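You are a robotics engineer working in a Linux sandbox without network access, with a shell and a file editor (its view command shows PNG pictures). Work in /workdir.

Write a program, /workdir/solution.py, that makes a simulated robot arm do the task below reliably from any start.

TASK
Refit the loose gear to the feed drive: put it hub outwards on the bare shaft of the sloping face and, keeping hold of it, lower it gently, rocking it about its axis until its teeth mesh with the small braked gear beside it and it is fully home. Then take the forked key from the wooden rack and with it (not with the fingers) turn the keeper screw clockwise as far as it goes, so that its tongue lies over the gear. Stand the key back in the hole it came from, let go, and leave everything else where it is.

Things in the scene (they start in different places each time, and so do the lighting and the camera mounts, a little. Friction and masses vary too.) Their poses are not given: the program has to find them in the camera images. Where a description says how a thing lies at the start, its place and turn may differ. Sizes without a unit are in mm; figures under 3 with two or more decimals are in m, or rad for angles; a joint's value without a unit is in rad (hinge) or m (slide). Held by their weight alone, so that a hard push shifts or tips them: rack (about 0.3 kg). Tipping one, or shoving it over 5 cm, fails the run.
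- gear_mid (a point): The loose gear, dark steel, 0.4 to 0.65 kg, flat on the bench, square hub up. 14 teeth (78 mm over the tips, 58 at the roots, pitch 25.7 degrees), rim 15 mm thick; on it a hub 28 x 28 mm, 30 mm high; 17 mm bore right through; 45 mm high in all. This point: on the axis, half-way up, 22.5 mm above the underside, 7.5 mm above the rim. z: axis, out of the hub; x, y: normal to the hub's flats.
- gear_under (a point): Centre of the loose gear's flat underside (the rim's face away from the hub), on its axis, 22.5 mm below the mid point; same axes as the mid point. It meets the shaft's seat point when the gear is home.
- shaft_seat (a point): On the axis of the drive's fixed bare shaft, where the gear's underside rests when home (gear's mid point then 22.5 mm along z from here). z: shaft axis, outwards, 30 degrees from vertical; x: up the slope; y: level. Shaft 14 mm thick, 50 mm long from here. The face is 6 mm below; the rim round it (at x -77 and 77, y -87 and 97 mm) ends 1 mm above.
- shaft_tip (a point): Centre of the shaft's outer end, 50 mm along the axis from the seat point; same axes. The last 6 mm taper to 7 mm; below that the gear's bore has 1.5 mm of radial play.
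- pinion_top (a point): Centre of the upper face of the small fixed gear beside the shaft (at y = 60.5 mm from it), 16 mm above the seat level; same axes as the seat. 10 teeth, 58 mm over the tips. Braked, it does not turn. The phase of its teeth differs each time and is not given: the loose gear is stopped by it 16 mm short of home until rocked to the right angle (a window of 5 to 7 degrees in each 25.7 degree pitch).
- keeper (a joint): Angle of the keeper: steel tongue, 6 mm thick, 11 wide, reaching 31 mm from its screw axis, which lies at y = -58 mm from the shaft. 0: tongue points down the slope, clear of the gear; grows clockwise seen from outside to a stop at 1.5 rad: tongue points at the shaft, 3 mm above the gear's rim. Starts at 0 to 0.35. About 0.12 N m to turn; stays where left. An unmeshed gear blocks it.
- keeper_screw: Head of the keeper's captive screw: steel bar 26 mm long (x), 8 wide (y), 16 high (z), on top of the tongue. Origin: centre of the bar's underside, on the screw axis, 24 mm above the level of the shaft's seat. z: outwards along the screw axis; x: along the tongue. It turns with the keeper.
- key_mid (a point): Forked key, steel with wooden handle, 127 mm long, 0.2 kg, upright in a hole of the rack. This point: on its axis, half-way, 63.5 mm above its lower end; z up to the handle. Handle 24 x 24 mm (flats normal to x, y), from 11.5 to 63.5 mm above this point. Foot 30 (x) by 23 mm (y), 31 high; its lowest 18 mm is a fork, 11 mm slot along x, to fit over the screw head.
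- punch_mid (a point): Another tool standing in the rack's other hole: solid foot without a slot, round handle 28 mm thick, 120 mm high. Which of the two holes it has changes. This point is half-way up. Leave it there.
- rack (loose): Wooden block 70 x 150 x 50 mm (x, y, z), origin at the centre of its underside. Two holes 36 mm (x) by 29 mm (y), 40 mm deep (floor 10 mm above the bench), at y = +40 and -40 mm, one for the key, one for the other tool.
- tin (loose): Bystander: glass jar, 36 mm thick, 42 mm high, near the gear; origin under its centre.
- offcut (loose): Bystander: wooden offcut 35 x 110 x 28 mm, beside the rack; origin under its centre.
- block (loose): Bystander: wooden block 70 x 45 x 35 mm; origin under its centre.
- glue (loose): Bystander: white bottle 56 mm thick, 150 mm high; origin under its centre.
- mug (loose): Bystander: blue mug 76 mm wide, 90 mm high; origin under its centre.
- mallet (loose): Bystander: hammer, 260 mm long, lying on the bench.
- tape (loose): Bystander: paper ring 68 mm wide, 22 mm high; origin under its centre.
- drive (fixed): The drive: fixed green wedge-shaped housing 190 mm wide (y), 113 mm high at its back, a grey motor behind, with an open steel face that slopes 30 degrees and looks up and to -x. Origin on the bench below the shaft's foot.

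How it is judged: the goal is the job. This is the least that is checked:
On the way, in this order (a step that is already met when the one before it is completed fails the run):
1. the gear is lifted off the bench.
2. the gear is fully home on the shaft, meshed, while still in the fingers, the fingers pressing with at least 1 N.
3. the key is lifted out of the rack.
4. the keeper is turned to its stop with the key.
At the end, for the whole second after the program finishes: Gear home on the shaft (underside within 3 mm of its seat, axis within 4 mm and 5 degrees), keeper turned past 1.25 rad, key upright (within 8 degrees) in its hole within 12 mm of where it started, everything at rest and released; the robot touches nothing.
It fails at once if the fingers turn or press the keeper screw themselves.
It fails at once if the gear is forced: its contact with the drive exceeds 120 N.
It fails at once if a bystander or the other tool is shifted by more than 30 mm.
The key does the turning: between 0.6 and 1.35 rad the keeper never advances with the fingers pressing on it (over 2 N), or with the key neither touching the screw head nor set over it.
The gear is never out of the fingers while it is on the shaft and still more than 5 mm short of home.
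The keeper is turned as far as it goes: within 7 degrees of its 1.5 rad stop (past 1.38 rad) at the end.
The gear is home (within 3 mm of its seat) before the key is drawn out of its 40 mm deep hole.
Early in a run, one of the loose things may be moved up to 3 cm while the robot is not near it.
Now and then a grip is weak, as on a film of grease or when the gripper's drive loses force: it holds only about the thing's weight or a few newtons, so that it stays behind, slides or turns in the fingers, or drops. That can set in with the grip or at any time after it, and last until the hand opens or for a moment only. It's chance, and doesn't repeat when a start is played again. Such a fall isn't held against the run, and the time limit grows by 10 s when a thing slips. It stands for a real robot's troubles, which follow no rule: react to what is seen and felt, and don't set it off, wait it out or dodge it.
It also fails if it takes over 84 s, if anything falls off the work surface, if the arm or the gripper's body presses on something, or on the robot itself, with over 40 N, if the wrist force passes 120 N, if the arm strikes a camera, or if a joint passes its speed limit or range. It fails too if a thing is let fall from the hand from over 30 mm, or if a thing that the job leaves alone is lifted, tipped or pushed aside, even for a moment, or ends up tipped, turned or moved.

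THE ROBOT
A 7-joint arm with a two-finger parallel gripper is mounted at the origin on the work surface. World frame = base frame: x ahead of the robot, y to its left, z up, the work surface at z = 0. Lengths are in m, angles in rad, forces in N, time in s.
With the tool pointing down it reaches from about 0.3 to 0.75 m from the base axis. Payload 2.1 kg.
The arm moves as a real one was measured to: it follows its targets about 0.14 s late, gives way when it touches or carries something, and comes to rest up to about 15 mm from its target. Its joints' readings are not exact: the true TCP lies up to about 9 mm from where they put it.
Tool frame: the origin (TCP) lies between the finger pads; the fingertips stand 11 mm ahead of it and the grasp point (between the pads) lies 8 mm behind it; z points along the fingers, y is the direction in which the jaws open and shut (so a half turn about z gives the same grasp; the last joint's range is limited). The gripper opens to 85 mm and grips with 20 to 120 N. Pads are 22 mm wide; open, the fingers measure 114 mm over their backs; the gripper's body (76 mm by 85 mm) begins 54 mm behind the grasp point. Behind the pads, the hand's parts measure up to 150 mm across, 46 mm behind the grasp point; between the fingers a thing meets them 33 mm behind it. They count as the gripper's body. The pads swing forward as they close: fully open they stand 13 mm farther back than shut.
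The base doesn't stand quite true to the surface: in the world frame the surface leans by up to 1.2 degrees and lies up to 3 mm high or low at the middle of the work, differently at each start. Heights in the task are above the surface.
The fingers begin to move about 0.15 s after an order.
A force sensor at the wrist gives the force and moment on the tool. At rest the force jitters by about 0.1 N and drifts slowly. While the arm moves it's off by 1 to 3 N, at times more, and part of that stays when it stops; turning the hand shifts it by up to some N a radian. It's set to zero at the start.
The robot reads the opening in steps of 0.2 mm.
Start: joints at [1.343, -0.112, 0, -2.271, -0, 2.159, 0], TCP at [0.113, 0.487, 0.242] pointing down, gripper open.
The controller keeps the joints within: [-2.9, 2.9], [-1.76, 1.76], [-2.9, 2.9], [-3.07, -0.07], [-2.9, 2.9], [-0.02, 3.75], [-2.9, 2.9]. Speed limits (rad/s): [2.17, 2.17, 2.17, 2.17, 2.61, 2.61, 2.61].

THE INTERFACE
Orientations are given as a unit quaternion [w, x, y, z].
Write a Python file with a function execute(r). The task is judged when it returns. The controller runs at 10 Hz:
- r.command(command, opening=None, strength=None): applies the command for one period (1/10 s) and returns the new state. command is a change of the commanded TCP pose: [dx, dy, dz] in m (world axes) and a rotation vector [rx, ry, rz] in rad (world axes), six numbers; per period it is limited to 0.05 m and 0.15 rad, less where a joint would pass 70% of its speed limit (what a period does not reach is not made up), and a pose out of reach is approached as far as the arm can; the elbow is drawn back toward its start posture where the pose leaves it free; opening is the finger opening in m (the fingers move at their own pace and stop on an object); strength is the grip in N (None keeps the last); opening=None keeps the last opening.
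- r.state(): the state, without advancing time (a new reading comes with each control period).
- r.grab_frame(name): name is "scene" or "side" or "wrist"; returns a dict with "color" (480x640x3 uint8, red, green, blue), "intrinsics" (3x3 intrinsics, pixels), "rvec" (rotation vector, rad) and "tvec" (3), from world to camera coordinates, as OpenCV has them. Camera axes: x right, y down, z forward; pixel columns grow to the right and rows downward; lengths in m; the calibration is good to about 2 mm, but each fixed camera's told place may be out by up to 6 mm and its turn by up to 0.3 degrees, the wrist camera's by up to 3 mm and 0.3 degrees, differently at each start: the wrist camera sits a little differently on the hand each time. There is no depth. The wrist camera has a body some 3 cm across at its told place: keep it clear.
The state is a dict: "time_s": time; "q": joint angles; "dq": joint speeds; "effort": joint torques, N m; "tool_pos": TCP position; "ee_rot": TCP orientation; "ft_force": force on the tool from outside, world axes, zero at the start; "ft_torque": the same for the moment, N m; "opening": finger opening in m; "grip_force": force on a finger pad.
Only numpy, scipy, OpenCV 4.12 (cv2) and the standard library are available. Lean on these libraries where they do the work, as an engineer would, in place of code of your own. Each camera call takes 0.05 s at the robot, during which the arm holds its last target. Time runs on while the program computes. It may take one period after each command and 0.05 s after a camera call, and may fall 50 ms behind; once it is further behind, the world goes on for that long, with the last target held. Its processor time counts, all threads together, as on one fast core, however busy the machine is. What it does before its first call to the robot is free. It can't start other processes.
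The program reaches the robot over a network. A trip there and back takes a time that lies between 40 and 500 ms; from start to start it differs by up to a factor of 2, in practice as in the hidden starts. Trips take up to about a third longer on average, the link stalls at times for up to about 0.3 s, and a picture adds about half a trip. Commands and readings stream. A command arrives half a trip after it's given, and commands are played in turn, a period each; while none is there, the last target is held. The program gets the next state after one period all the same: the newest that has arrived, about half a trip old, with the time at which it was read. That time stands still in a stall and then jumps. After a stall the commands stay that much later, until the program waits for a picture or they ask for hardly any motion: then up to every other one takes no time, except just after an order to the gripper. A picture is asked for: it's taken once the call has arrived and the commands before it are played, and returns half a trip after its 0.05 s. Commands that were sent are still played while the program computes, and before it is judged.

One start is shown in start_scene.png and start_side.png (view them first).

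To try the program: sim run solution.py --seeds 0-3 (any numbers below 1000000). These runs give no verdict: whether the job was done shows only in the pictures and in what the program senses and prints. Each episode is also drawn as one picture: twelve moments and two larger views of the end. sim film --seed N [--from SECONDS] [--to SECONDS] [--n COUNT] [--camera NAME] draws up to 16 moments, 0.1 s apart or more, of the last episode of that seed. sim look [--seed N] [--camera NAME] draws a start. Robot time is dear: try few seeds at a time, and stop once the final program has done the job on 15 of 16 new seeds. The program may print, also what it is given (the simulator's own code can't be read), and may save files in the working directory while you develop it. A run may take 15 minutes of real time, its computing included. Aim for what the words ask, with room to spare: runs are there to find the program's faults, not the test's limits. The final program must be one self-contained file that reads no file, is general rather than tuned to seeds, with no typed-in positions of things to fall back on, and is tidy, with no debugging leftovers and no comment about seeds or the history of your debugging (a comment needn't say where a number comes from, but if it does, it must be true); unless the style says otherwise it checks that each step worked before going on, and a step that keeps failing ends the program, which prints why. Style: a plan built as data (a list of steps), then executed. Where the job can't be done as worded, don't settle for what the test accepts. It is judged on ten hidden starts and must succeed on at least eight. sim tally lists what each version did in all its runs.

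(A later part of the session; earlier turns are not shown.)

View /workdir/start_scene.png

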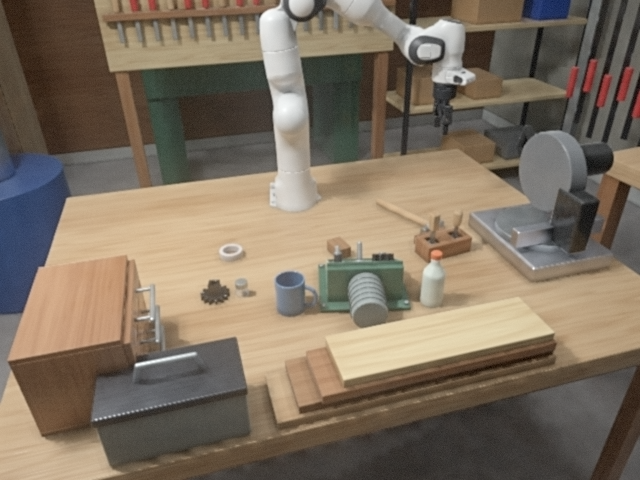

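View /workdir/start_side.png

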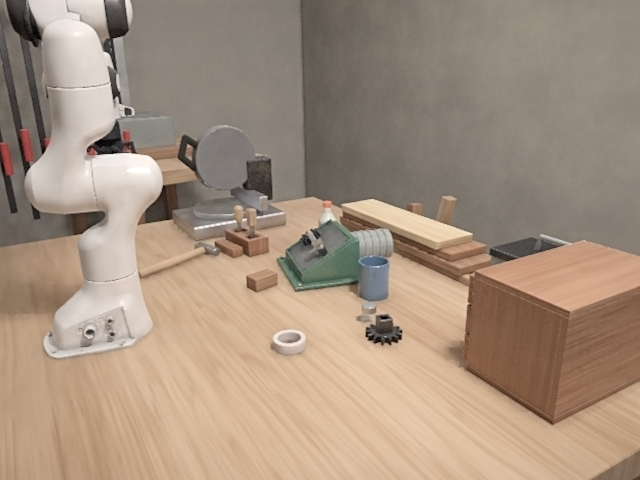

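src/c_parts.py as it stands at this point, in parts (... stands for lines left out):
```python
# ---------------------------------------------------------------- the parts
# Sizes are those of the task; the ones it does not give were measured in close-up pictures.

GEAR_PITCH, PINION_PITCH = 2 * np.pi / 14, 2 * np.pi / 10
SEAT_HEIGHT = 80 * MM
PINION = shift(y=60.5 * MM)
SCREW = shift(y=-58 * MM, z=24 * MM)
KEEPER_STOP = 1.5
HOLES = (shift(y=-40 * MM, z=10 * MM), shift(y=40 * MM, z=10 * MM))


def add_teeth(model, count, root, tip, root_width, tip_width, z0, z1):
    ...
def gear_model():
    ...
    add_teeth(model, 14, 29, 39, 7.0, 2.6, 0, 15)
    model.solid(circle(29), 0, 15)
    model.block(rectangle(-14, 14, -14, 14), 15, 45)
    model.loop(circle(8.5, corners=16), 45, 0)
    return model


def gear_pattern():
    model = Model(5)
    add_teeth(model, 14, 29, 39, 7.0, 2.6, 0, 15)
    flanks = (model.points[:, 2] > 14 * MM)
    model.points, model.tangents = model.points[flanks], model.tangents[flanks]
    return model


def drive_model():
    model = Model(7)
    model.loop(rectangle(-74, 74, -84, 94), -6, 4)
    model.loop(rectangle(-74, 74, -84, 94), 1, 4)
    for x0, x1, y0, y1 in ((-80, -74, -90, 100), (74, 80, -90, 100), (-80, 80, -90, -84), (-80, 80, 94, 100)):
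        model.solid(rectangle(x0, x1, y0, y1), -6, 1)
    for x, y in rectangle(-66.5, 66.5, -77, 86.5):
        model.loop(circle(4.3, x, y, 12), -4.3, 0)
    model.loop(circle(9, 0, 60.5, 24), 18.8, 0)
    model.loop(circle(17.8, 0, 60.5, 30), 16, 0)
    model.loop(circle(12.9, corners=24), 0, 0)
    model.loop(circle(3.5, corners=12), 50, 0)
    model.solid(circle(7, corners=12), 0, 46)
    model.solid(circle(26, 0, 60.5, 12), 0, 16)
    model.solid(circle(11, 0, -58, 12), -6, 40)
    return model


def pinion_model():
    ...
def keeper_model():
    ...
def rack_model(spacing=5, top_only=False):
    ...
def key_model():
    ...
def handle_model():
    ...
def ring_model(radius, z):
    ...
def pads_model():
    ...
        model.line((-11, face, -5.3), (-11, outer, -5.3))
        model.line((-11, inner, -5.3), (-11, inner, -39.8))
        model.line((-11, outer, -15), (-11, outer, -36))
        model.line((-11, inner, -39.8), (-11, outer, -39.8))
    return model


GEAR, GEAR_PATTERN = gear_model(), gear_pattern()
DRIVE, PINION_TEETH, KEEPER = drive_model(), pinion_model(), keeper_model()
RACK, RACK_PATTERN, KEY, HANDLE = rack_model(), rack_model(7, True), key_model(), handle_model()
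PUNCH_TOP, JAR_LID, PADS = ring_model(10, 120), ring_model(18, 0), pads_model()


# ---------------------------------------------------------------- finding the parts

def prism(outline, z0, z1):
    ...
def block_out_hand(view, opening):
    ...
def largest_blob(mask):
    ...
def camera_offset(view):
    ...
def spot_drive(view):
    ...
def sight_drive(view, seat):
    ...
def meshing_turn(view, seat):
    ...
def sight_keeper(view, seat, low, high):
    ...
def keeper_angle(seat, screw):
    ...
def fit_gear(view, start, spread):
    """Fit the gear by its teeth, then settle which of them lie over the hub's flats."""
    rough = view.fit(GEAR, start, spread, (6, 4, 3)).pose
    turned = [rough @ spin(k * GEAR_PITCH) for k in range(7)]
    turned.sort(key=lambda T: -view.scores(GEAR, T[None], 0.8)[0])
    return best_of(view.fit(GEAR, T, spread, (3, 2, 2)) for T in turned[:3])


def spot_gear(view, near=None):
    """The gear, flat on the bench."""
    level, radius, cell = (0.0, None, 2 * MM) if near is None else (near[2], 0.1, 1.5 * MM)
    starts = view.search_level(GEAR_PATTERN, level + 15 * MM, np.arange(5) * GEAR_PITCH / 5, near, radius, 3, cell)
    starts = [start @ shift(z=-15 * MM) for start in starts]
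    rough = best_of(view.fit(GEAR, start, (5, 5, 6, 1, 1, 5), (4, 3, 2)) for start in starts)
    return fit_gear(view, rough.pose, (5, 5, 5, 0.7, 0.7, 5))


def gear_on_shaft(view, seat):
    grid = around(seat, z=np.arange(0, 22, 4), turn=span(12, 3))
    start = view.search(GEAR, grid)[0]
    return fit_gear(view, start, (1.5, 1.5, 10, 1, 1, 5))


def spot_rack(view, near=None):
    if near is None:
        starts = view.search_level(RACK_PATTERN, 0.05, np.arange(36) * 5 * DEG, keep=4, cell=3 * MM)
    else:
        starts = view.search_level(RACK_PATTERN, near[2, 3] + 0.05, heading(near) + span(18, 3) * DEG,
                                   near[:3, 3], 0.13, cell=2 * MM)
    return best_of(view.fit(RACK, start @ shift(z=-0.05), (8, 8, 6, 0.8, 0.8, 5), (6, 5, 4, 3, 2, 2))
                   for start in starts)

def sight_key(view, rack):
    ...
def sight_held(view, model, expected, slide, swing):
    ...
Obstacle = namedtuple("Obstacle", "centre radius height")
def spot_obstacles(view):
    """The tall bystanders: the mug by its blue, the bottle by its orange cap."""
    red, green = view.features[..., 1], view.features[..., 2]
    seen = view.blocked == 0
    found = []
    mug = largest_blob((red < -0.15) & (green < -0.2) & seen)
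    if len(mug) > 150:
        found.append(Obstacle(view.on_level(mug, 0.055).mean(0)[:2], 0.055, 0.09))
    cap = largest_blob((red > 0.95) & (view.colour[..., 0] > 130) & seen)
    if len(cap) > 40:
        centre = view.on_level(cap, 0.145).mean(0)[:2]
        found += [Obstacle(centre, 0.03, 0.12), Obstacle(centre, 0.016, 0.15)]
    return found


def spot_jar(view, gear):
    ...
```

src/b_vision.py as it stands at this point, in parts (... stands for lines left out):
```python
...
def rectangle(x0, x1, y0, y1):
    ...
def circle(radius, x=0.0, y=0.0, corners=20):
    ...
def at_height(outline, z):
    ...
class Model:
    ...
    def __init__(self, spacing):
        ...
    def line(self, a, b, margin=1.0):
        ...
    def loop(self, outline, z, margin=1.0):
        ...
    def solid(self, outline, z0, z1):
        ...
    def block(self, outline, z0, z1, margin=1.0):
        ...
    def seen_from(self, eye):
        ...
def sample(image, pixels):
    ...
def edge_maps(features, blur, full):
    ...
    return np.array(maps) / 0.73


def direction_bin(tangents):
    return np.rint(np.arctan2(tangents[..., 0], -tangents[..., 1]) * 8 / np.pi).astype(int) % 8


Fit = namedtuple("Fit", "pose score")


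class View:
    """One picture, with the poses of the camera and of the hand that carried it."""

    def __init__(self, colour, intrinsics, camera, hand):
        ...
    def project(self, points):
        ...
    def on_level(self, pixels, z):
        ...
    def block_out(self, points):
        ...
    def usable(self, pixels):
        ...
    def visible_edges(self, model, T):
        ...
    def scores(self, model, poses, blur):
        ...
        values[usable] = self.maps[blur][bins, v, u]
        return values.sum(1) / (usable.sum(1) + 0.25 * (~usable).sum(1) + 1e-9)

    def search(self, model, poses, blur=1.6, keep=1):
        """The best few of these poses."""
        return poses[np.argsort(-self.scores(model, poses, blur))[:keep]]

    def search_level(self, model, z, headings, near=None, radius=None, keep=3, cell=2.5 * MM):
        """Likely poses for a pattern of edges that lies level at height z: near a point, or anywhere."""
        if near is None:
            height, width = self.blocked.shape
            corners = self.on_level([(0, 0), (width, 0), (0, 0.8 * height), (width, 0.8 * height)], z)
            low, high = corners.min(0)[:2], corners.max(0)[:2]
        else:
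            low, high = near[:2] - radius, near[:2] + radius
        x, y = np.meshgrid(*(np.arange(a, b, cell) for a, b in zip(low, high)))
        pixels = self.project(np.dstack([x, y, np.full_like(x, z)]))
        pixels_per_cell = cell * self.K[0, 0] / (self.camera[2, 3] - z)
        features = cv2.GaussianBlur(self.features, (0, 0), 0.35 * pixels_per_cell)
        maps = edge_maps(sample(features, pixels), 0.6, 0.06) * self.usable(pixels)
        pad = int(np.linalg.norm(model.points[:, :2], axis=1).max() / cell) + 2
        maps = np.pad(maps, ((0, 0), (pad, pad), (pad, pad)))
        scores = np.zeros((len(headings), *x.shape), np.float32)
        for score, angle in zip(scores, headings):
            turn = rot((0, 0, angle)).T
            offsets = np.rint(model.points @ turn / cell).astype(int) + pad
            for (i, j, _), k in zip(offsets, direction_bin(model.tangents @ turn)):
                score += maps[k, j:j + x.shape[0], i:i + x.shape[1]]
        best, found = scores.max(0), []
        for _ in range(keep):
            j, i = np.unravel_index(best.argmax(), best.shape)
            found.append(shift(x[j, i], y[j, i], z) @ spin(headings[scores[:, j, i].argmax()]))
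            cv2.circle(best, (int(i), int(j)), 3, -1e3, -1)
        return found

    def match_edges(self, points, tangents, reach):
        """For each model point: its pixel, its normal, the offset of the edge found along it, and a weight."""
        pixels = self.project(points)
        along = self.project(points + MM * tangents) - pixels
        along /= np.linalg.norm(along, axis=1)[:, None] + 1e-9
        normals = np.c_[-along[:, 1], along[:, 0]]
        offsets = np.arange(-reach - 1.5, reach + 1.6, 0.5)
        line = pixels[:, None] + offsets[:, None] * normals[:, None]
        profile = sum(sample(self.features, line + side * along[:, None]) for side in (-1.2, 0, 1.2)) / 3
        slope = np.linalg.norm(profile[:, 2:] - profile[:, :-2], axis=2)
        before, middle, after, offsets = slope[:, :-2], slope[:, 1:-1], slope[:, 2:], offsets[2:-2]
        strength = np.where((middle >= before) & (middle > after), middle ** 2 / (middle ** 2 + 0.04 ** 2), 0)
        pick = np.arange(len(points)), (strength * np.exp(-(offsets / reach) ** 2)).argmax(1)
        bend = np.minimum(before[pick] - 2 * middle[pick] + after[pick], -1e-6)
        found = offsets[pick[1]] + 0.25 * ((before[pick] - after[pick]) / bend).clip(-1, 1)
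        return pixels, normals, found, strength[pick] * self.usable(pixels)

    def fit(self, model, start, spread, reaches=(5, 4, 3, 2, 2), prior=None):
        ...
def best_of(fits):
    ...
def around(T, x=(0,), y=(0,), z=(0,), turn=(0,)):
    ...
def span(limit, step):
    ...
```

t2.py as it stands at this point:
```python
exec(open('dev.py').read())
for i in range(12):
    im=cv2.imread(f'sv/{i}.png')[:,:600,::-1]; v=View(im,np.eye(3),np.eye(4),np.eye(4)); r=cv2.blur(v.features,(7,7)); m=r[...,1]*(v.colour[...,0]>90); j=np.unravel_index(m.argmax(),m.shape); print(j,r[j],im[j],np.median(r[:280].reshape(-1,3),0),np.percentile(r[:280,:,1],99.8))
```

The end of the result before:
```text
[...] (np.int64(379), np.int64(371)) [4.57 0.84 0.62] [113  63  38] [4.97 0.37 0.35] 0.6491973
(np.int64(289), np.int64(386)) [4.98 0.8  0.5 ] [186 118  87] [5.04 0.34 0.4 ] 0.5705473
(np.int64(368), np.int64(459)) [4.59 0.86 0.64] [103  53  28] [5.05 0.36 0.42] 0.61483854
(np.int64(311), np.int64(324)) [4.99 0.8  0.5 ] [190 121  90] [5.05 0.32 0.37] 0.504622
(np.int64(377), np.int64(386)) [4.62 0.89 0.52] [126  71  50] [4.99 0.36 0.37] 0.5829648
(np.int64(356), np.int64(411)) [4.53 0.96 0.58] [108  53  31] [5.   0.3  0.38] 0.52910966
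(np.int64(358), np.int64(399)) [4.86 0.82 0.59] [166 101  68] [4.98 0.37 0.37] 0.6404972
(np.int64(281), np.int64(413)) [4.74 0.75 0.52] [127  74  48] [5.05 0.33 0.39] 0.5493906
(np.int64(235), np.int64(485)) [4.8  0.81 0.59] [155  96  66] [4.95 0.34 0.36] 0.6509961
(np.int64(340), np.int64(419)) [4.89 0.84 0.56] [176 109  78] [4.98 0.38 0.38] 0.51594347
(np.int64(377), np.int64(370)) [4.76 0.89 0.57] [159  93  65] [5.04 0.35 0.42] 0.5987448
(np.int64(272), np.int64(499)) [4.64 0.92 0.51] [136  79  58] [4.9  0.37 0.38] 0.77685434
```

```bash
cd /workdir; python3 - <<'E'
s=open('src/c_parts.py').read()
a=s.index("def gear_pattern"); b=s.index("def drive_model"); s=s[:a]+s[b:]
s=s.replace("GEAR, GEAR_PATTERN = gear_model(), gear_pattern()\nDRIVE, PINION_TEETH, KEEPER = drive_model()","GEAR, DRIVE, PINION_TEETH, KEEPER = gear_model(), drive_model()")
s=s.replace("SEAT_HEIGHT = 80","SEAT_HEIGHT = 78")
a=s.index("def spot_gear"); b=s.index("def gear_on_shaft")
s=s[:a]+'''def spot_gear(view, near=None):
    """The gear, flat on the bench: a dark, colourless disc with the gear's edges."""
    level, cell = (0.0 if near is None else near[2]), 2 * MM
    x, y, pixels = view.level_grid(level + 15 * MM, cell, near, 0.12)
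    flat, usable = sample(view.features, pixels), view.usable(pixels)
    wood = np.median(view.features[:300:4, ::4].reshape(-1, 3), 0)
    grey = (1.3 - 1.6 * flat[..., 1:].sum(2) / wood[1:].sum()).clip(0, 1)
    steel = grey * (0.4 + wood[0] - flat[..., 0]).clip(0.4, 1.2) * usable
    radius = np.hypot(*np.meshgrid(*[np.arange(-27, 28) * cell] * 2)) / MM
    disc, ring = radius < 33, (radius > 44) & (radius < 54)
    response = cv2.filter2D(steel, -1, np.float32(disc / disc.sum() - ring / ring.sum()))
    fits = []
    for j, i in peaks(response, 3, 20):
        grid = around(shift(x[j, i], y[j, i], level), span(9, 1.5), span(9, 1.5), turn=span(10, 5))
        fits.append(view.fit(GEAR, view.search(GEAR, grid)[0], (5, 5, 6, 1, 1, 5), (4, 3, 2)))
    return fit_gear(view, best_of(fits).pose, (5, 5, 5, 0.7, 0.7, 5))


'''+s[b:]
s=s.replace('''    cap = largest_blob((red > 0.95) & (view.colour[..., 0] > 130) & seen)
    if len(cap) > 40:
        centre = view.on_level(cap, 0.145).mean(0)[:2]
''','''    orange = cv2.blur(red * (view.colour[..., 0] > 100) * seen, (9, 9))
    if orange.max() > 0.65:
        centre = view.on_level(cv2.minMaxLoc(orange)[3], 0.145)[0, :2]
''')
open('src/c_parts.py','w').write(s)
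s=open('src/b_vision.py').read()
a=s.index("    def search_level"); b=s.index("        pixels_per_cell")
s=s[:a]+'''    def level_grid(self, z, cell, near, radius):
        """A grid of points at height z, round a point or over the whole picture: x, y and their pixels."""
        if near is None:
            height, width = self.blocked.shape
            corners = self.on_level([(0, 0), (width, 0), (0, 0.8 * height), (width, 0.8 * height)], z)
            low, high = corners.min(0)[:2], corners.max(0)[:2]
        else:
            low, high = near[:2] - radius, near[:2] + radius
        x, y = np.meshgrid(*(np.arange(a, b, cell) for a, b in zip(low, high)))
        return x, y, self.project(np.dstack([x, y, np.full_like(x, z)]))

    def search_level(self, model, z, headings, near=None, radius=None, keep=3, cell=2.5 * MM):
        """Likely poses for a pattern of edges that lies level at height z: near a point, or anywhere."""
        x, y, pixels = self.level_grid(z, cell, near, radius)
'''+s[b:]
a=s.index("        best, found = scores.max(0)"); b=s.index("    def match_edges")
s=s[:a]+'''        return [shift(x[j, i], y[j, i], z) @ spin(headings[scores[:, j, i].argmax()])
                for j, i in peaks(scores.max(0), keep, 3)]

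'''+s[b:]
s=s.replace('''Fit = namedtuple''','''def peaks(values, count, apart):
    """Row and column of the highest peaks of a map."""
    values, found = values.copy(), []
    for _ in range(count):
        i, j = cv2.minMaxLoc(values)[3]
        found.append((j, i))
        cv2.circle(values, (i, j), apart, -1e3, -1)
    return found


Fit = namedtuple''')
open('src/b_vision.py','w').write(s)
E
cat > src/d_arm.py <<'E'
# ---------------------------------------------------------------- the arm

LINKS = ((0, 0.333, 0), (0, 0, -1), (0, 0.316, 1), (0.0825, 0, 1), (-0.0825, 0.384, -1), (0, 0, 1), (0.088, 0, 1))
FLANGE, TOOL = 0.107, 0.2694                   # along the last joint's axis
JOINT_LOW = np.array([-2.9, -1.76, -2.9, -3.07, -2.9, -0.02, -2.9])
JOINT_HIGH = np.array([2.9, 1.76, 2.9, -0.07, 2.9, 3.75, 2.9])
JOINT_STEP = 0.055 * np.array([2.17, 2.17, 2.17, 2.17, 2.61, 2.61, 2.61])    # most a joint is asked per period
# The arm behaves as springs in the tool's and the joints' directions, with dry friction in the joints.
TOOL_SPRINGS = np.array([400, 400, 400, 15, 15, 15.0])
JOINT_SPRINGS = np.array([40, 30, 50, 25, 35, 25, 10.0])
JOINT_FRICTION = np.array([0.7, 1.5, 0.9, 0.9, 1.1, 0.45, 0.4])
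EMPTY_SAG = 2.0                                # N: the empty hand hangs as under this load
ELBOW_RETURN = 0.08                            # share of joint 3's angle drawn back per period
LAG = 4                                        # periods from a command to the reading that shows it


def kinematics(q):
    """The tool's pose, and the Jacobians at the tool and at the flange."""
    T, frames = np.eye(4), []
    for (a, d, twist), angle in zip(LINKS, q):
        c, s, flat = np.cos(angle), np.sin(angle), 1 - abs(twist)
        T = T @ np.array([(c, -s, 0, a), (s * flat, c * flat, -twist, -d * twist),
                          (s * twist, c * twist, flat, d * flat), (0, 0, 0, 1)])
        frames.append(T)
    axes, origins = np.array(frames)[:, :3, 2], np.array(frames)[:, :3, 3]
    jacobians = [np.c_[np.cross(axes, origins[-1] + reach * axes[-1] - origins), axes].T for reach in (TOOL, FLANGE)]
    return (T @ shift(z=TOOL), *jacobians)


def damped_inverse(J, damping):
    return J.T @ inv(J @ J.T + damping * np.eye(6))


def follow(q, target, elbow=ELBOW_RETURN):
    """The joint angles that the controller takes for its next target."""
    for pull in (elbow, 0):
        T, J, _ = kinematics(q)
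        inverse = damped_inverse(J, 1e-4)
        q = q + inverse @ gap(T, target) - pull * q[2] * (np.eye(7) - inverse @ J)[2]
    return q


def ease(u):
    u = np.clip(u, 0, 1)
    return u * u * (3 - 2 * u)


def leg_between(A, B, whole_turns=0):
    """Translation, swing of the tool's axis and twist about it that lead from A to B."""
    normal = np.cross(A[:3, 2], B[:3, 2])
    sine = np.linalg.norm(normal)
    swing = normal * np.arctan2(sine, A[:3, 2] @ B[:3, 2]) / (sine + 1e-12)
    twist = heading(A[:3, :3].T @ rot(swing).T @ B[:3, :3]) + 2 * np.pi * whole_turns
    return B[:3, 3] - A[:3, 3], swing, twist


def route(start, waypoints, last_joint, pace=1.0):
    """A pose for each period, through the waypoints, with the corners rounded off."""
    legs, begin, end = [], 0, 0
    for A, B in zip([start, *waypoints], waypoints):
        twist = leg_between(A, B)[2]
        beyond = np.sign(last_joint + twist) * (abs(last_joint + twist) > np.pi + 0.3)
        travel, swing, twist = leg_between(A, B, -beyond)
        last_joint += twist
        distance = np.linalg.norm(travel)
        count = max(3, 24 * np.sqrt(distance), 14 * np.hypot(np.linalg.norm(swing), twist)) / pace
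        begin = max(begin, end - 0.4 * min(count, end - begin))
        end = begin + count
        legs.append((travel, swing, twist, begin, count))
    path = []
    for tick in range(1, int(np.ceil(end)) + 1):
        T = start
        for travel, swing, twist, begin, count in legs:
            u = ease((tick - begin) / count)
            T = moved(T, u * np.r_[travel, swing]) @ spin(u * twist)
        path.append(T)
    return path


def joint_path(q, path):
    joints = [q]
    for target in path:
        joints.append(follow(joints[-1], target))
    return np.array(joints)


class Arm:
    """Sends the hand to poses, making up for the load, the joints' friction and what error remains."""

    def __init__(self, robot):
        self.robot = robot
        self.read(robot.state())
        self.target = self.sent = self.hand
        self.joints = self.state["q"]
        self.drag = np.zeros(7)                # -1 to 1: which way each joint's friction is taken up
        self.trims = [np.zeros(6)] * LAG
        self.load = 0.0
        self.watch = None                      # called after every period
        self.mount = self.told_mount = None

    def read(self, state):
        self.state = state
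        self.hand = pose(state["tool_pos"], Rotation.from_quat(np.roll(state["ee_rot"], -1)).as_matrix())

    def tick(self, target=None, correct=None, **grip):
        """One period. `correct` (6 x 6) picks the directions in which the error is fed back."""
        self.target = self.target if target is None else target
        trim = self.trims[-1]
        change = np.zeros(6)
        if correct is not None and self.fresh:
            change = 0.3 * correct @ (gap(self.hand, self.target) - (trim - self.trims[0]))
        self.trims = self.trims[1:] + [trim + change]
        joints = follow(self.joints, self.target)
        _, J, at_flange = kinematics(joints)
        self.drag = (self.drag + (joints - self.joints + damped_inverse(J, 1e-3) @ change) / 0.0015).clip(-1, 1)
        self.joints = joints
        springs = (at_flange.T * TOOL_SPRINGS) @ at_flange + np.diag(JOINT_SPRINGS)
        give = J @ np.linalg.solve(springs, JOINT_FRICTION * self.drag + J[2] * (self.load + EMPTY_SAG))
        command = gap(self.sent, moved(self.target, self.trims[-1] + give))
        command /= max(1, np.linalg.norm(command[:3]) / 0.049, np.linalg.norm(command[3:]) / 0.148)
        self.sent = moved(self.sent, command)
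        before = self.state["time_s"]
        self.read(self.robot.command(command, **grip))
        self.fresh = self.state["time_s"] > before
        if self.watch:
            self.watch()

    def wait(self, periods, correct=None):
        for _ in range(periods):
            self.tick(correct=correct)

    def come_to_rest(self):
        for count in range(12):
            before, time = self.hand, self.state["time_s"]
            self.tick()
            speed = np.abs(gap(before, self.hand) / (0.012, 0.012, 0.012, 0.06, 0.06, 0.06)).max()
            if count >= 2 and speed < self.state["time_s"] - time:
                return

    def take_up_error(self):
        """At rest and touching nothing: take most of the error into the trim at once."""
        change = 0.7 * gap(self.hand, self.target)
        self.trims = [trim + change for trim in self.trims]

    def stay(self):
        """Stop pressing: make the pose the hand has its target."""
        self.target = self.hand
        self.joints = self.state["q"]

    def present_joints(self):
        return follow(follow(self.state["q"], self.target, 0), self.target, 0)

    def strain(self, *waypoints):
        """What a move would cost: its length in periods, and much more if it nears a joint's limit."""
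        start = self.present_joints()
        path = route(self.target, waypoints, start[6])
        joints = joint_path(start, path)
        room = np.minimum(joints - JOINT_LOW, JOINT_HIGH - joints).min(0)
        wanted = np.array([0.1, 0.1, 0.1, 0.02, 0.1, 0.05, 0.3])
        return len(path) + 200 * (wanted - room).clip(0).sum()

    def move(self, *waypoints, pace=1.0, **grip):
        self.joints = self.present_joints()
        path = route(self.target, waypoints, self.joints[6], pace)
        haste = np.abs(np.diff(joint_path(self.joints, path), axis=0) / JOINT_STEP).max()
        if haste > 1:
            path = route(self.target, waypoints, self.joints[6], pace / min(haste, 1.6))
        for target in path:
            self.tick(target, **grip)
            grip = {}

    def grip(self, opening, strength=None):
        """Order the fingers and wait until they stand still."""
        self.tick(opening=opening, strength=strength)
        start = last = self.state["opening"]
        for count in range(15):
            self.tick()
            now = self.state["opening"]
            if self.fresh and abs(now - last) < 0.5 * MM and (abs(now - start) > 2 * MM or count > 6):
                return
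            last = now

    def look(self):
        """A picture from the wrist. The first, with the hand open and still, shows how the camera sits."""
        frame = self.robot.grab_frame("wrist")
        self.read(self.robot.state())
        camera = inv(pose(np.ravel(frame["tvec"]), rot(np.ravel(frame["rvec"]))))
        if self.mount is None:
            self.told_mount = inv(self.hand) @ camera
            offset = camera_offset(View(frame["color"], frame["intrinsics"], camera, self.hand))
            self.mount = inv(offset.pose) @ self.told_mount if offset.score > 0.4 else self.told_mount
        hand = camera @ inv(self.told_mount)
        view = View(frame["color"], frame["intrinsics"], hand @ self.mount, hand)
        block_out_hand(view, self.state["opening"])
        return view


def across(axis):
    """For Arm.tick: feed back every error but that along an axis."""
    correct = np.eye(6)
    correct[:3, :3] -= np.outer(axis, axis)
    return correct


E
cat > src/e_job.py <<'E'
# ---------------------------------------------------------------- the job

OVERVIEWS = [shift(0.45, y, z) @ FLIP for y, z in ((0.02, 0.53), (0.25, 0.45), (-0.2, 0.45))]
CLEAR_HEIGHT = 0.175                           # what is carried passes above everything on the bench
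GRIP_FORCE = 100
Part = namedtuple("Part", "name model width weight grasp opening outline")
GEAR_PART = Part("gear", GEAR, 28 * MM, 5.2, 29.5 * MM, 46 * MM, prism(circle(41), 0, 15))
KEY_PART = Part("key", KEY, 24 * MM, 2.0, 97 * MM, 46 * MM, prism(rectangle(-17, 17, -13, 13), 0, 127))
# The hand as upright cylinders: place in the tool frame, radius and how far behind the TCP each begins.
HAND_SHAPE = [((0, side * y), radius, back) for side in (-1, 1)
              for y, radius, back in ((0.028, 0.012, -0.01), (0.05, 0.022, 0.03))]
HAND_SHAPE += [((0, 0), 0.045, 0.06), ((-0.083, 0.021), 0.03, 0.11)]


def require(condition, why, redo=None):
    if not condition:
        raise StepFailed(why, redo)


def clearance(hand, obstacles):
    """The least distance between the hand, pointing down, and the bystanders."""
    least = 0.03
    for place, radius, back in HAND_SHAPE:
        x, y, z = apply(hand, (*place, -back))
        for thing in obstacles:
            least = min(least, max(np.hypot(*(thing.centre - (x, y))) - radius - thing.radius, z - thing.height))
    return least


def raised(hand, z):
    return shift(z=max(0.0, z - hand[2, 3])) @ hand


class Job:
    """What is known of the scene, and the steps of the job. Each step checks its own outcome."""

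    def __init__(self, robot):
        self.arm = Arm(robot)
        self.overviews = 0
        self.seat = self.gear = self.rack = self.key = self.hole = self.screw = None
        self.obstacles = []
        self.grasp = None                      # the hand's pose for the next grasp
        self.part = self.hold = None           # the part in the fingers, and its pose in the tool frame
        self.site = None                       # where that part is to go

    # ---- shared moves

    def travel(self, goal):
        """Go over the bystanders to a pose, and stop there."""
        arm = self.arm
        height = CLEAR_HEIGHT + (self.part.grasp if self.part else 0.01)
        near = np.linalg.norm(gap(arm.target, goal)[:2]) < 0.07
        over = [] if near else [T for T in (raised(arm.target, height), raised(goal, height))]
        waypoints = [T for T in over if min(np.abs(T - other).max() for other in (arm.target, goal)) > 2 * MM]
        arm.move(*waypoints, goal)
        arm.come_to_rest()
        arm.take_up_error()

    def best_grasp(self, part, place, turns, obstacles):
        """Of the grasps that differ by these turns, the one that is clear of bystanders and easy to reach."""
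        def cost(hand):
            return self.arm.strain(raised(hand, 0.2), hand) - 2500 * clearance(hand, obstacles)
        return min((place @ spin(turn) @ shift(z=part.grasp) @ FLIP for turn in turns), key=cost)

    def glide(self, goal, speed):
        """Move straight along the fingers to a pose, holding the line."""
        arm, start = self.arm, self.arm.target
        step = gap(start, goal)
        count = int(np.linalg.norm(step[:3]) / speed) + 1
        for k in range(1, count + 1):
            arm.tick(moved(start, step * k / count), across(goal[:3, 2]) if k >= LAG else None)

    def take(self, part, place, standoff, redo):
        """Close the fingers on a part."""
        arm = self.arm
        arm.move(self.grasp @ shift(z=-standoff), opening=part.opening)
        self.glide(self.grasp, 6 * MM)
        arm.wait(LAG - 1, across(self.grasp[:3, 2]))
        for _ in range(10):
            if np.linalg.norm(gap(arm.hand, self.grasp)[:3]) < 2.5 * MM or arm.state["ft_force"][2] > 8:
                break
            arm.tick(correct=np.eye(6))
        self.empty_force = arm.state["ft_force"][2]
        before = inv(arm.hand) @ place
        arm.grip(0.0, GRIP_FORCE)
        if abs(arm.state["opening"] - part.width) > 3 * MM:
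            self.let_go(part, standoff)
            raise StepFailed(f"the fingers did not close on the {part.name}'s flats", redo)
        # The pads centre the part and square it to themselves.
        self.part = part
        self.hold = shift(before[0, 3], 0, before[2, 3]) @ FLIP @ spin(round(heading(FLIP @ before) / (np.pi / 2)) * np.pi / 2)
        arm.load = part.weight
        arm.watch = lambda: self.check_grip(redo)

    def check_grip(self, redo):
        if self.arm.state["opening"] < self.part.width - 5 * MM:
            name = self.part.name
            self.part, self.arm.watch, self.arm.load = None, None, 0.0
            raise StepFailed(f"the {name} slipped out of the fingers", redo)

    def let_go(self, part, distance):
        arm = self.arm
        self.part, arm.watch, arm.load = None, None, 0.0
        arm.stay()
        arm.grip(part.opening)
        arm.move(arm.target @ shift(z=-distance))

    def look_with_part(self):
        """A picture in which the held part's pose is measured afresh, and the part then blocked out."""
        view = self.arm.look()
        fit = sight_held(view, self.part.model, self.hold, 24, 18)
        note("hold", self.part.name, fit.pose, self.hold, fit.score, view)
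        require(fit.score > 0.15, f"cannot make out the {self.part.name} in the fingers")
        self.hold = fit.pose
        view.block_out(apply(view.hand @ self.hold, self.part.outline))
        return view

    def hand_for(self, place):
        return place @ inv(self.hold)

    def held_pose(self):
        """Where the held part is, relative to its site."""
        return inv(self.site) @ self.arm.hand @ self.hold

    def lower(self, start, bottom, search, patience, sway=lambda height, tick: 0.0):
        """Lower the held part along the z axis of its site until it rests within `bottom` of it.

        The target never leads the hand by much, so that the soft arm presses with a few newtons only.
        Where the part comes to rest too early, it is moved about by `search(height, tick)` until it goes on.
        """
        arm, axis = self.arm, self.site[:3, 2]
        line, wanted, heights = np.eye(4), start, []
        stuck_at, searched, touched = None, 0, False
        for tick in range(patience + 60):
            now = self.held_pose()
            height = now[2, 3]
            heights += [height] * arm.fresh
            resting = len(heights) > 3 and heights[-3] - height < 0.6 * MM and height - wanted > 6 * MM
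            if resting and height < bottom:
                return
            if stuck_at is None and resting:
                stuck_at, searched, touched = height, 0, True
            if stuck_at is not None and height < stuck_at - 3.5 * MM:
                line, stuck_at = shift(*now[:2, 3]) @ spin(heading(now)), None
            if stuck_at is None:
                offset = spin(sway(height, tick))
                wanted = max(wanted - 3.5 * MM, height - 17 * MM, -11 * MM)
            else:
                searched += 1
                if searched > patience:
                    break
                offset = search(stuck_at, searched)
                wanted = height - 9 * MM
            free = not touched and tick >= LAG - 1 and height > 0.4 * start
            note("lower", arm.state["time_s"], now, wanted, searched, arm.state)
            arm.tick(self.hand_for(self.site @ line @ shift(z=wanted) @ offset), across(axis) if free else None)
        arm.stay()
        arm.move(self.hand_for(self.site @ shift(z=start)))
        raise StepFailed(f"the {self.part.name} stopped {height / MM:.0f} mm short")

    # ---- the steps

    def survey(self):
        if self.arm.mount is None:
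            self.arm.look()
        self.arm.move(OVERVIEWS[self.overviews % len(OVERVIEWS)])
        self.overviews += 1
        self.arm.come_to_rest()
        view = self.arm.look()
        self.obstacles = self.obstacles or spot_obstacles(view)
        missing = []
        for name, spot, least in (("seat", spot_drive, 0.25), ("gear", spot_gear, 0.2), ("rack", spot_rack, 0.32)):
            if getattr(self, name) is None:
                fit = spot(view)
                note("survey", name, fit.pose, fit.score, view)
                if fit.score > least:
                    setattr(self, name, fit.pose)
                else:
                    missing.append(name)
        require(not missing, "cannot see the " + " or the ".join(missing))

    def find_gear(self):
        quarters = np.arange(4) * np.pi / 2
        upright = shift(*self.gear[:3, 3])
        outward = np.arctan2(self.gear[1, 3], self.gear[0, 3])
        self.arm.tick(opening=GEAR_PART.opening + 20 * MM)
        self.travel(upright @ spin(0.5 * outward) @ shift(0.015, 0, 0.15) @ FLIP)
        view = self.arm.look()
        fit = spot_gear(view, self.gear[:3, 3])
        note("gear", fit.pose, fit.score, view)
        if fit.score < 0.25:
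            self.gear = None
            raise StepFailed("the gear is not where it was", "survey the bench")
        self.gear = fit.pose
        self.grasp = self.best_grasp(GEAR_PART, self.gear, quarters, self.obstacles + spot_jar(view, self.gear))

    def grasp_gear(self):
        self.arm.move(self.grasp @ shift(z=-0.1), opening=GEAR_PART.opening)
        self.take(GEAR_PART, self.gear, 0.04, "find the gear")

    def lift_gear(self):
        arm = self.arm
        arm.move(arm.target @ shift(z=-0.05))
        arm.wait(2)
        self.look_with_part()
        note("weight", self.empty_force - arm.state["ft_force"][2], arm.state)

    def sight_shaft(self):
        outlook = self.seat @ shift(0.04, 0, 0.08 + GEAR_PART.grasp) @ FLIP
        self.travel(outlook)
        view = self.look_with_part()
        fit = sight_drive(view, self.seat)
        note("drive", fit.pose, fit.score, view)
        require(fit.score > 0.25, "cannot make out the drive")
        self.seat = fit.pose
        turn = heading(inv(self.seat) @ outlook @ self.hold)
        self.site = self.seat @ spin(turn + wrap(meshing_turn(view, self.seat) - turn, GEAR_PITCH))

    def fit_gear(self):
        def search(height, tick):
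            if height > 30 * MM:               # on the shaft's tip
                radius = min(3 + 0.4 * tick, 11) * MM
                return shift(radius * np.cos(0.7 * tick), radius * np.sin(0.7 * tick))
            return spin(min(4 + 0.45 * tick, 17) * DEG * np.sin(2.4 * np.sqrt(tick + 6) - 5.9))

        def rock(height, tick):
            return 2 * DEG * np.sin(0.9 * tick) * (12 * MM < height < 32 * MM)

        start = 70 * MM
        self.arm.move(self.hand_for(self.site @ shift(z=start)))
        self.lower(start, 6 * MM, search, 60, rock)
        require(self.arm.state["grip_force"] > 2, "the fingers do not press on the gear")

    def release_gear(self):
        self.let_go(GEAR_PART, 0.07)
        self.arm.wait(2)
        view = self.arm.look()
        fit = gear_on_shaft(view, self.seat)
        short = (inv(self.seat) @ fit.pose)[2, 3]
        note("home", inv(self.seat) @ fit.pose, fit.score, view)
        require(fit.score > 0.15 and short < 7 * MM, "the gear is not home")

    def find_key(self):
        rack = self.rack @ spin(wrap(heading(self.rack), np.pi) - heading(self.rack))
        self.travel(shift(*rack[:3, 3]) @ spin(heading(rack)) @ shift(0.03, 0.02, 0.2) @ FLIP)
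        view = self.arm.look()
        fit = spot_rack(view, rack)
        note("rack", fit.pose, fit.score, view)
        require(fit.score > 0.3, "cannot make out the rack")
        self.rack = fit.pose
        key, hole, evidence = sight_key(view, self.rack)
        note("key", inv(self.rack) @ key.pose, key.score, evidence)
        require(key.score > 0.15 and evidence > 0.05, "cannot tell the key from the other tool")
        self.key, self.hole = key.pose, hole
        self.grasp = self.best_grasp(KEY_PART, self.key, (0, np.pi), self.obstacles)

    def grasp_key(self):
        self.arm.move(self.grasp @ shift(z=-0.085), opening=KEY_PART.opening)
        self.take(KEY_PART, self.key, 0.055, "find the key")

    def lift_key(self):
        arm = self.arm
        self.glide(arm.target @ shift(z=-0.045), 6 * MM)
        arm.move(arm.target @ shift(z=-0.035))
        arm.wait(2)
        self.look_with_part()
        note("weight", self.empty_force - arm.state["ft_force"][2], arm.state)

    def sight_screw(self):
        def outlook(turn):
            return self.seat @ SCREW @ spin(turn - 0.17) @ shift(0.025, 0, 0.04 + KEY_PART.grasp) @ FLIP

        def cost(turn):
            quarter = [outlook(turn) @ spin(k * 0.8) @ shift(z=0.04) for k in range(3)]
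            return self.arm.strain(outlook(turn), *quarter)

        goal = outlook(min((0, np.pi), key=cost))
        self.travel(goal)
        view = self.look_with_part()
        view.block_out(apply(self.seat, GEAR_PART.outline))
        fit = sight_drive(view, self.seat)
        note("drive", fit.pose, fit.score, view)
        require(fit.score > 0.25, "cannot make out the drive")
        self.seat = fit.pose
        view.blocked[:] = 0
        view.block_out(apply(view.hand @ self.hold, self.part.outline))
        fit = sight_keeper(view, self.seat, *self.keeper_range)
        note("keeper", inv(self.seat @ SCREW) @ fit.pose, fit.score, keeper_angle(self.seat, fit.pose))
        self.screw = fit.pose
        turn = heading(inv(self.screw) @ goal @ self.hold)
        self.site = self.screw @ spin(turn - wrap(turn, np.pi))

    keeper_range = (-0.03, 0.4)

    def set_key(self):
        def search(height, tick):
            return (shift(y=min(2.5 + 0.3 * tick, 9) * MM * np.sin(0.7 * tick))
                    @ spin(min(0.4 * tick, 8) * DEG * np.sin(0.43 * tick)))

        start = 36 * MM
        self.arm.move(self.hand_for(self.site @ shift(z=start)))
        self.lower(start, 7 * MM, search, 40)

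    def turn_keeper(self):
        arm, axis = self.arm, self.site[:3, 2]
        now = self.held_pose()
        centre = self.site @ shift(*now[:2, 3], now[2, 3] - 4 * MM)
        play = 7 * DEG
        nominal = KEEPER_STOP - keeper_angle(self.seat, self.screw) + play
        free_torque = arm.state["ft_torque"] @ axis
        for k in range(1, 19):
            arm.tick(self.hand_for(centre @ spin(-nominal * ease(k / 18))))
            note("turn", arm.state["time_s"], self.held_pose(), 0, arm.state["ft_torque"] @ axis - free_torque, arm.state)
        for k in range(1, 25):
            arm.tick(self.hand_for(centre @ spin(-nominal - 0.7 * DEG * k)))
            torque = arm.state["ft_torque"] @ axis - free_torque
            note("turn", arm.state["time_s"], self.held_pose(), 1, torque, arm.state)
            if torque > 0.45 and k >= LAG:
                break
        now = self.held_pose()
        slack = self.site @ shift(*now[:3, 3]) @ spin(heading(now) + 5 * DEG)
        arm.move(self.hand_for(slack))
        self.glide(self.hand_for(slack @ shift(z=0.028)), 5 * MM)
        self.site = slack

    def check_keeper(self):
        arm = self.arm
        arm.move(arm.target @ shift(x=0.022, z=-0.012))
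        arm.wait(2)
        view = self.look_with_part()
        fit = sight_keeper(view, self.seat, -0.03, 1.65)
        angle = keeper_angle(self.seat, fit.pose)
        note("keeper", inv(self.seat @ SCREW) @ fit.pose, fit.score, angle, view)
        self.keeper_range = (angle - 0.15, angle + 0.15)
        require(angle > KEEPER_STOP - 0.08, f"the keeper stands at {angle:.2f} rad", "sight the screw")

    def sight_hole(self):
        hole = self.rack @ self.hole
        outlooks = [hole @ spin(turn) @ shift(0.015, 0, 0.085 + KEY_PART.grasp) @ FLIP for turn in (0, np.pi)]
        goal = min(outlooks, key=lambda hand: self.arm.strain(hand) - 2500 * clearance(hand @ shift(z=0.085), self.obstacles))
        self.travel(goal)
        view = self.look_with_part()
        fit = spot_rack(view, self.rack)
        note("rack", fit.pose, fit.score, view)
        require(fit.score > 0.3, "cannot make out the rack")
        self.rack = fit.pose
        hole = self.rack @ self.hole
        turn = heading(inv(hole) @ goal @ self.hold)
        self.site = hole @ spin(turn - wrap(turn, np.pi))

    def stand_key(self):
        def search(height, tick):
            radius = min(2 + 0.3 * tick, 7) * MM
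            return shift(radius * np.cos(0.7 * tick), radius * np.sin(0.7 * tick))

        start = 62 * MM
        self.arm.move(self.hand_for(self.site @ shift(z=start)))
        self.lower(start, 8 * MM, search, 25)

    def release_key(self):
        self.let_go(KEY_PART, 0.1)
        self.arm.wait(2)
        view = self.arm.look()
        rack = spot_rack(view, self.rack)
        key, hole, evidence = sight_key(view, rack.pose)
        note("end", inv(self.rack @ self.hole) @ key.pose, key.score, evidence, view)
        require(key.score > 0.15 and hole is self.hole, "the key does not stand in its hole")


Step = namedtuple("Step", "name action tries")
PLAN = [
    Step("survey the bench", Job.survey, 3),
    Step("find the gear", Job.find_gear, 3),
    Step("grasp the gear", Job.grasp_gear, 3),
    Step("lift the gear", Job.lift_gear, 3),
    Step("sight the shaft", Job.sight_shaft, 3),
    Step("mesh the gear", Job.fit_gear, 3),
    Step("release the gear", Job.release_gear, 1),
    Step("find the key", Job.find_key, 3),
    Step("grasp the key", Job.grasp_key, 3),
    Step("lift the key", Job.lift_key, 3),
    Step("sight the screw", Job.sight_screw, 3),
    Step("set the key on the screw", Job.set_key, 3),
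    Step("turn the keeper", Job.turn_keeper, 3),
    Step("check the keeper", Job.check_keeper, 3),
    Step("sight the hole", Job.sight_hole, 3),
    Step("stand the key", Job.stand_key, 3),
    Step("release the key", Job.release_key, 1),
]


def execute(r):
    job = Job(r)
    names = [step.name for step in PLAN]
    failures = dict.fromkeys(names, 0)
    index = 0
    while index < len(PLAN):
        step = PLAN[index]
        try:
            step.action(job)
        except StepFailed as failure:
            failures[step.name] += 1
            print(f"{job.arm.state['time_s']:5.1f} s  {step.name}: {failure}")
            if failures[step.name] >= step.tries:
                print(f"giving up: cannot {step.name}")
                return
            index = names.index(failure.redo or step.name)
        else:
            print(f"{job.arm.state['time_s']:5.1f} s  {step.name}: done")
            index += 1
E
sed -i 's/        self.load = 0.0$/        self.load, self.fresh = 0.0, True/' src/d_arm.py
cat > dbg_tail.py <<'E'

import pickle as _pk, time as _tm
_NOTES=[]; _LOG=[]; _FR=[]
def note(*a): _NOTES.append([('view',len(_FR)-1,x.camera,x.hand,x.K) if isinstance(x,View) else x for x in a])
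class _Rec:
    def __init__(s,r): s.r=r
    def state(s): return s.r.state()
    def command(s,c,**k):
        st=s.r.command(c,**k); _LOG.append((np.array(c),k,st)); return st
    def grab_frame(s,n):
        f=s.r.grab_frame(n); _FR.append((n,f,s.r.state())); return f
_exec=execute
def execute(r):
    try: _exec(_Rec(r))
    finally:
        name='data/run_%d.pkl'%(_tm.time()*100%1e8); _pk.dump((_FR,_LOG,_NOTES),open(name,'wb')); print('SAVED',name)
E
cat > build.sh <<'E'
cat src/*.py dbg_tail.py > dbg.py
cat src/*.py | grep -v '^ *note(' > solution.py
E
cat > run.sh <<'E'
sh build.sh; sim run dbg.py --seeds $1 > last.txt; python3 - <<'P'
import re,os
t=open('last.txt').read()
for m in re.finditer(r'seed (\d+): (.*?)(?=\nseed \d|\Z)',t,re.S):
    f=re.search(r'SAVED (\S+)',m[2])
    if f and os.path.exists(f[1]): os.replace(f[1],f'data/s{m[1]}.pkl')
    L=m[2].split('\n'); print('seed',m[1],L[0],L[1].split(':',1)[-1] if len(L)>1 else '')
    print('   ',' '.join(l.split()[0] if l.endswith(': done') else '\n      '+l.strip()+'\n   ' for l in L[2:] if 'SAVED' not in l and 'printed:' not in l))
P
E
cat > rep.py <<'E'
exec(open('dev.py').read())
import sys
def load(s): return pickle.load(open(f'data/s{s}.pkl','rb'))
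def mkview(fr,x):
    v=View(fr[x[1]][1]['color'],x[4],x[2],x[3]); block_out_hand(v,fr[x[1]][2]['opening']); return v
def fmt(x):
    if isinstance(x,np.ndarray) and x.shape==(4,4): return '['+' '.join('%.1f'%v for v in show(x))+']'
    if isinstance(x,tuple): return f'#{x[1]}'
    if isinstance(x,dict): return 'F'+str(np.round(x['ft_force'],1))+' q'+str(np.round(x['q'],2))+' o%.1f g%.0f'%(x['opening']*1e3,x['grip_force'])
    return '%.3f'%x if isinstance(x,(float,np.floating)) else str(x)
if __name__=='__main__':
    fr,log,notes=load(sys.argv[1]); ims=[]; full=len(sys.argv)>2; seat=None
    for n in notes:
        if n[0] in('lower','turn') and not full: continue
        print(*[fmt(FLIP@x if n[0]=='hold' and isinstance(x,np.ndarray) else x) for x in n])
        vs=[x for x in n if isinstance(x,tuple)]
        if n[0]=='drive': seat=n[1]
        if n[0]=='rack': rack=n[1]
        if n[0] in('keeper','key') and not vs: items[-1].append((KEEPER,seat@SCREW@n[1]) if n[0]=='keeper' else (HANDLE,rack@n[1]))
        if vs:
            if not ims or ims[-1][1]!=vs[0][1]: ims.append(vs[0]); items=globals().get('items',[])+[[]]
            M={'seat':DRIVE,'drive':DRIVE,'gear':GEAR,'rack':RACK,'key':KEY}
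            if n[0]=='survey': items[-1].append((M[n[1]],n[2]))
            elif n[0]=='hold': items[-1].append((M[n[1]],vs[0][3]@n[2]))
            elif n[0]=='home': items[-1].append((GEAR,seat@n[1]))
            elif n[0]=='keeper': items[-1].append((KEEPER,seat@SCREW@n[1]))
            elif n[0] in M: items[-1].append((M[n[0]],n[1]))
    tile([draw(mkview(fr,x),it,1) for x,it in zip(ims,items)],3)
E
python3 - <<'E'
s=open('/workdir/t2.py','w').write('''
exec(open('dev.py').read())
fr,log=pickle.load(open('data/close1.pkl','rb')); n,f,s=fr[0]; MOUNT=inv(hand_of(s))@cam_of(f)
sv=pickle.load(open('data/sv_319822.pkl','rb'))[0][2]
for i in range(12):
    im=cv2.resize(cv2.imread(f'sv/{i}.png')[:,:600,::-1],(640,480),interpolation=cv2.INTER_CUBIC); c=cam_of(sv[1])
    v=View(im,f['intrinsics'],c,c@inv(MOUNT)); block_out_hand(v,.085); t=time.time(); g=spot_gear(v); print(i,show(g.pose),g.score,time.time()-t,len(spot_obstacles(v)))
for i in (7,8,9): v=view(fr[i]); g=spot_gear(v,np.array([.39,-.37,0])); print(show(g.pose),g.score,spot_jar(v,g.pose))
for i in (11,12,13,17,18,19):
    v=view(fr[i]); block_out_hand(v,fr[i][2]['opening']); t=time.time(); g=sight_held(v,GEAR if i<15 else KEY,FLIP@shift(z=-.0295 if i<15 else -.097),24,18); print(show(FLIP@g.pose),g.score,time.time()-t)
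for i in (1,2,14): v=view(fr[i]); r=spot_rack(v,shift(.49,.2,0)); k=sight_key(v,r.pose); print(show(k[0].pose),k[0].score,k[2])
''')
E
python3 t2.py
```

```text
0 [ 418.69 -270.22  -13.34   -0.08    0.57   86.94] 0.2752827583692605 0.7654855251312256 3
1 [ 390.18 -386.88  -11.99   -0.38   -0.38  140.84] 0.3028453348188965 0.36264681816101074 3
2 [ 537.49 -300.03  -19.46    0.76    0.16   10.14] 0.2295765817379205 0.3085329532623291 3
3 [ 550.71 -386.58  -15.82    0.03   -1.47   42.1 ] 0.2982595373580689 0.30263209342956543 3
4 [ 484.39 -313.84  -15.28    0.02   -0.3    52.53] 0.2912875911348703 0.32960081100463867 3
5 [465.88 214.09 -13.9    0.16  -0.5   16.09] 0.30013708356109936 0.297025203704834 3
6 [493.24 376.44 -12.63  -0.35   0.13 113.23] 0.20826521702076367 0.35897326469421387 3
7 [ 459.46 -321.93  -19.12    0.29    0.05   42.57] 0.24703741926134587 0.2480003833770752 3
8 [440.69 302.38 -10.72  -0.45  -0.4  132.98] 0.28057924678059637 0.32456231117248535 3
9 [450.39 359.02 -11.71  -0.48   0.38 143.53] 0.30320635638733845 0.3246729373931885 2
10 [ 481.34 -199.35  -12.05   -0.63    0.58  130.67] 0.2900505983408546 0.33847570419311523 3
11 [ 443.38 -350.36  -16.74    0.1     0.06   -6.71] 0.2469224118938101 0.3596456050872803 3
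[ 385.19 -390.27    4.31    0.24    0.83  140.02] 0.38352709450658823 [Obstacle(centre=array([ 0.44, -0.43]), radius=0.018, height=0.042)]
[ 384.43 -389.97    5.13    0.2     0.62  140.29] 0.4578101361395438 [Obstacle(centre=array([ 0.44, -0.43]), radius=0.018, height=0.042)]
[ 384.45 -389.97    4.76    0.68    0.51  140.22] 0.4417619200876987 [Obstacle(centre=array([ 0.44, -0.43]), radius=0.018, height=0.042)]
[  5.17  -1.04 -27.23  -0.22  -1.53  -0.19] 0.16852930262147206 0.2234947681427002
[  4.98  -1.1  -26.88  -0.17  -1.56  -0.1 ] 0.20103378692086524 0.20697951316833496
[  5.2   -1.09 -26.62  -0.05  -1.99   0.01] 0.17476505933388814 0.1933126449584961
[  8.22   0.15 -89.66   0.07  -6.34  -0.61] 0.2504078941184461 0.16724753379821777
[  8.08  -0.69 -96.16   0.23  -0.44  -0.75] 0.32642904419206437 0.15429067611694336
[  4.76  -0.38 -88.58  -0.58   0.34  -0.83] 0.2091352526861376 0.17656803131103516
[500.42 229.4   12.74  -0.27  -1.03  -0.17] 0.43671332050901723 0.461103625676745
[496.08 228.8   12.    -0.15   0.89   0.06] 0.3248802023217156 0.10172832211263036
[499.45 229.22  12.33  -0.23  -0.91  -0.21] 0.4355252839404891 0.4408759164644308
```

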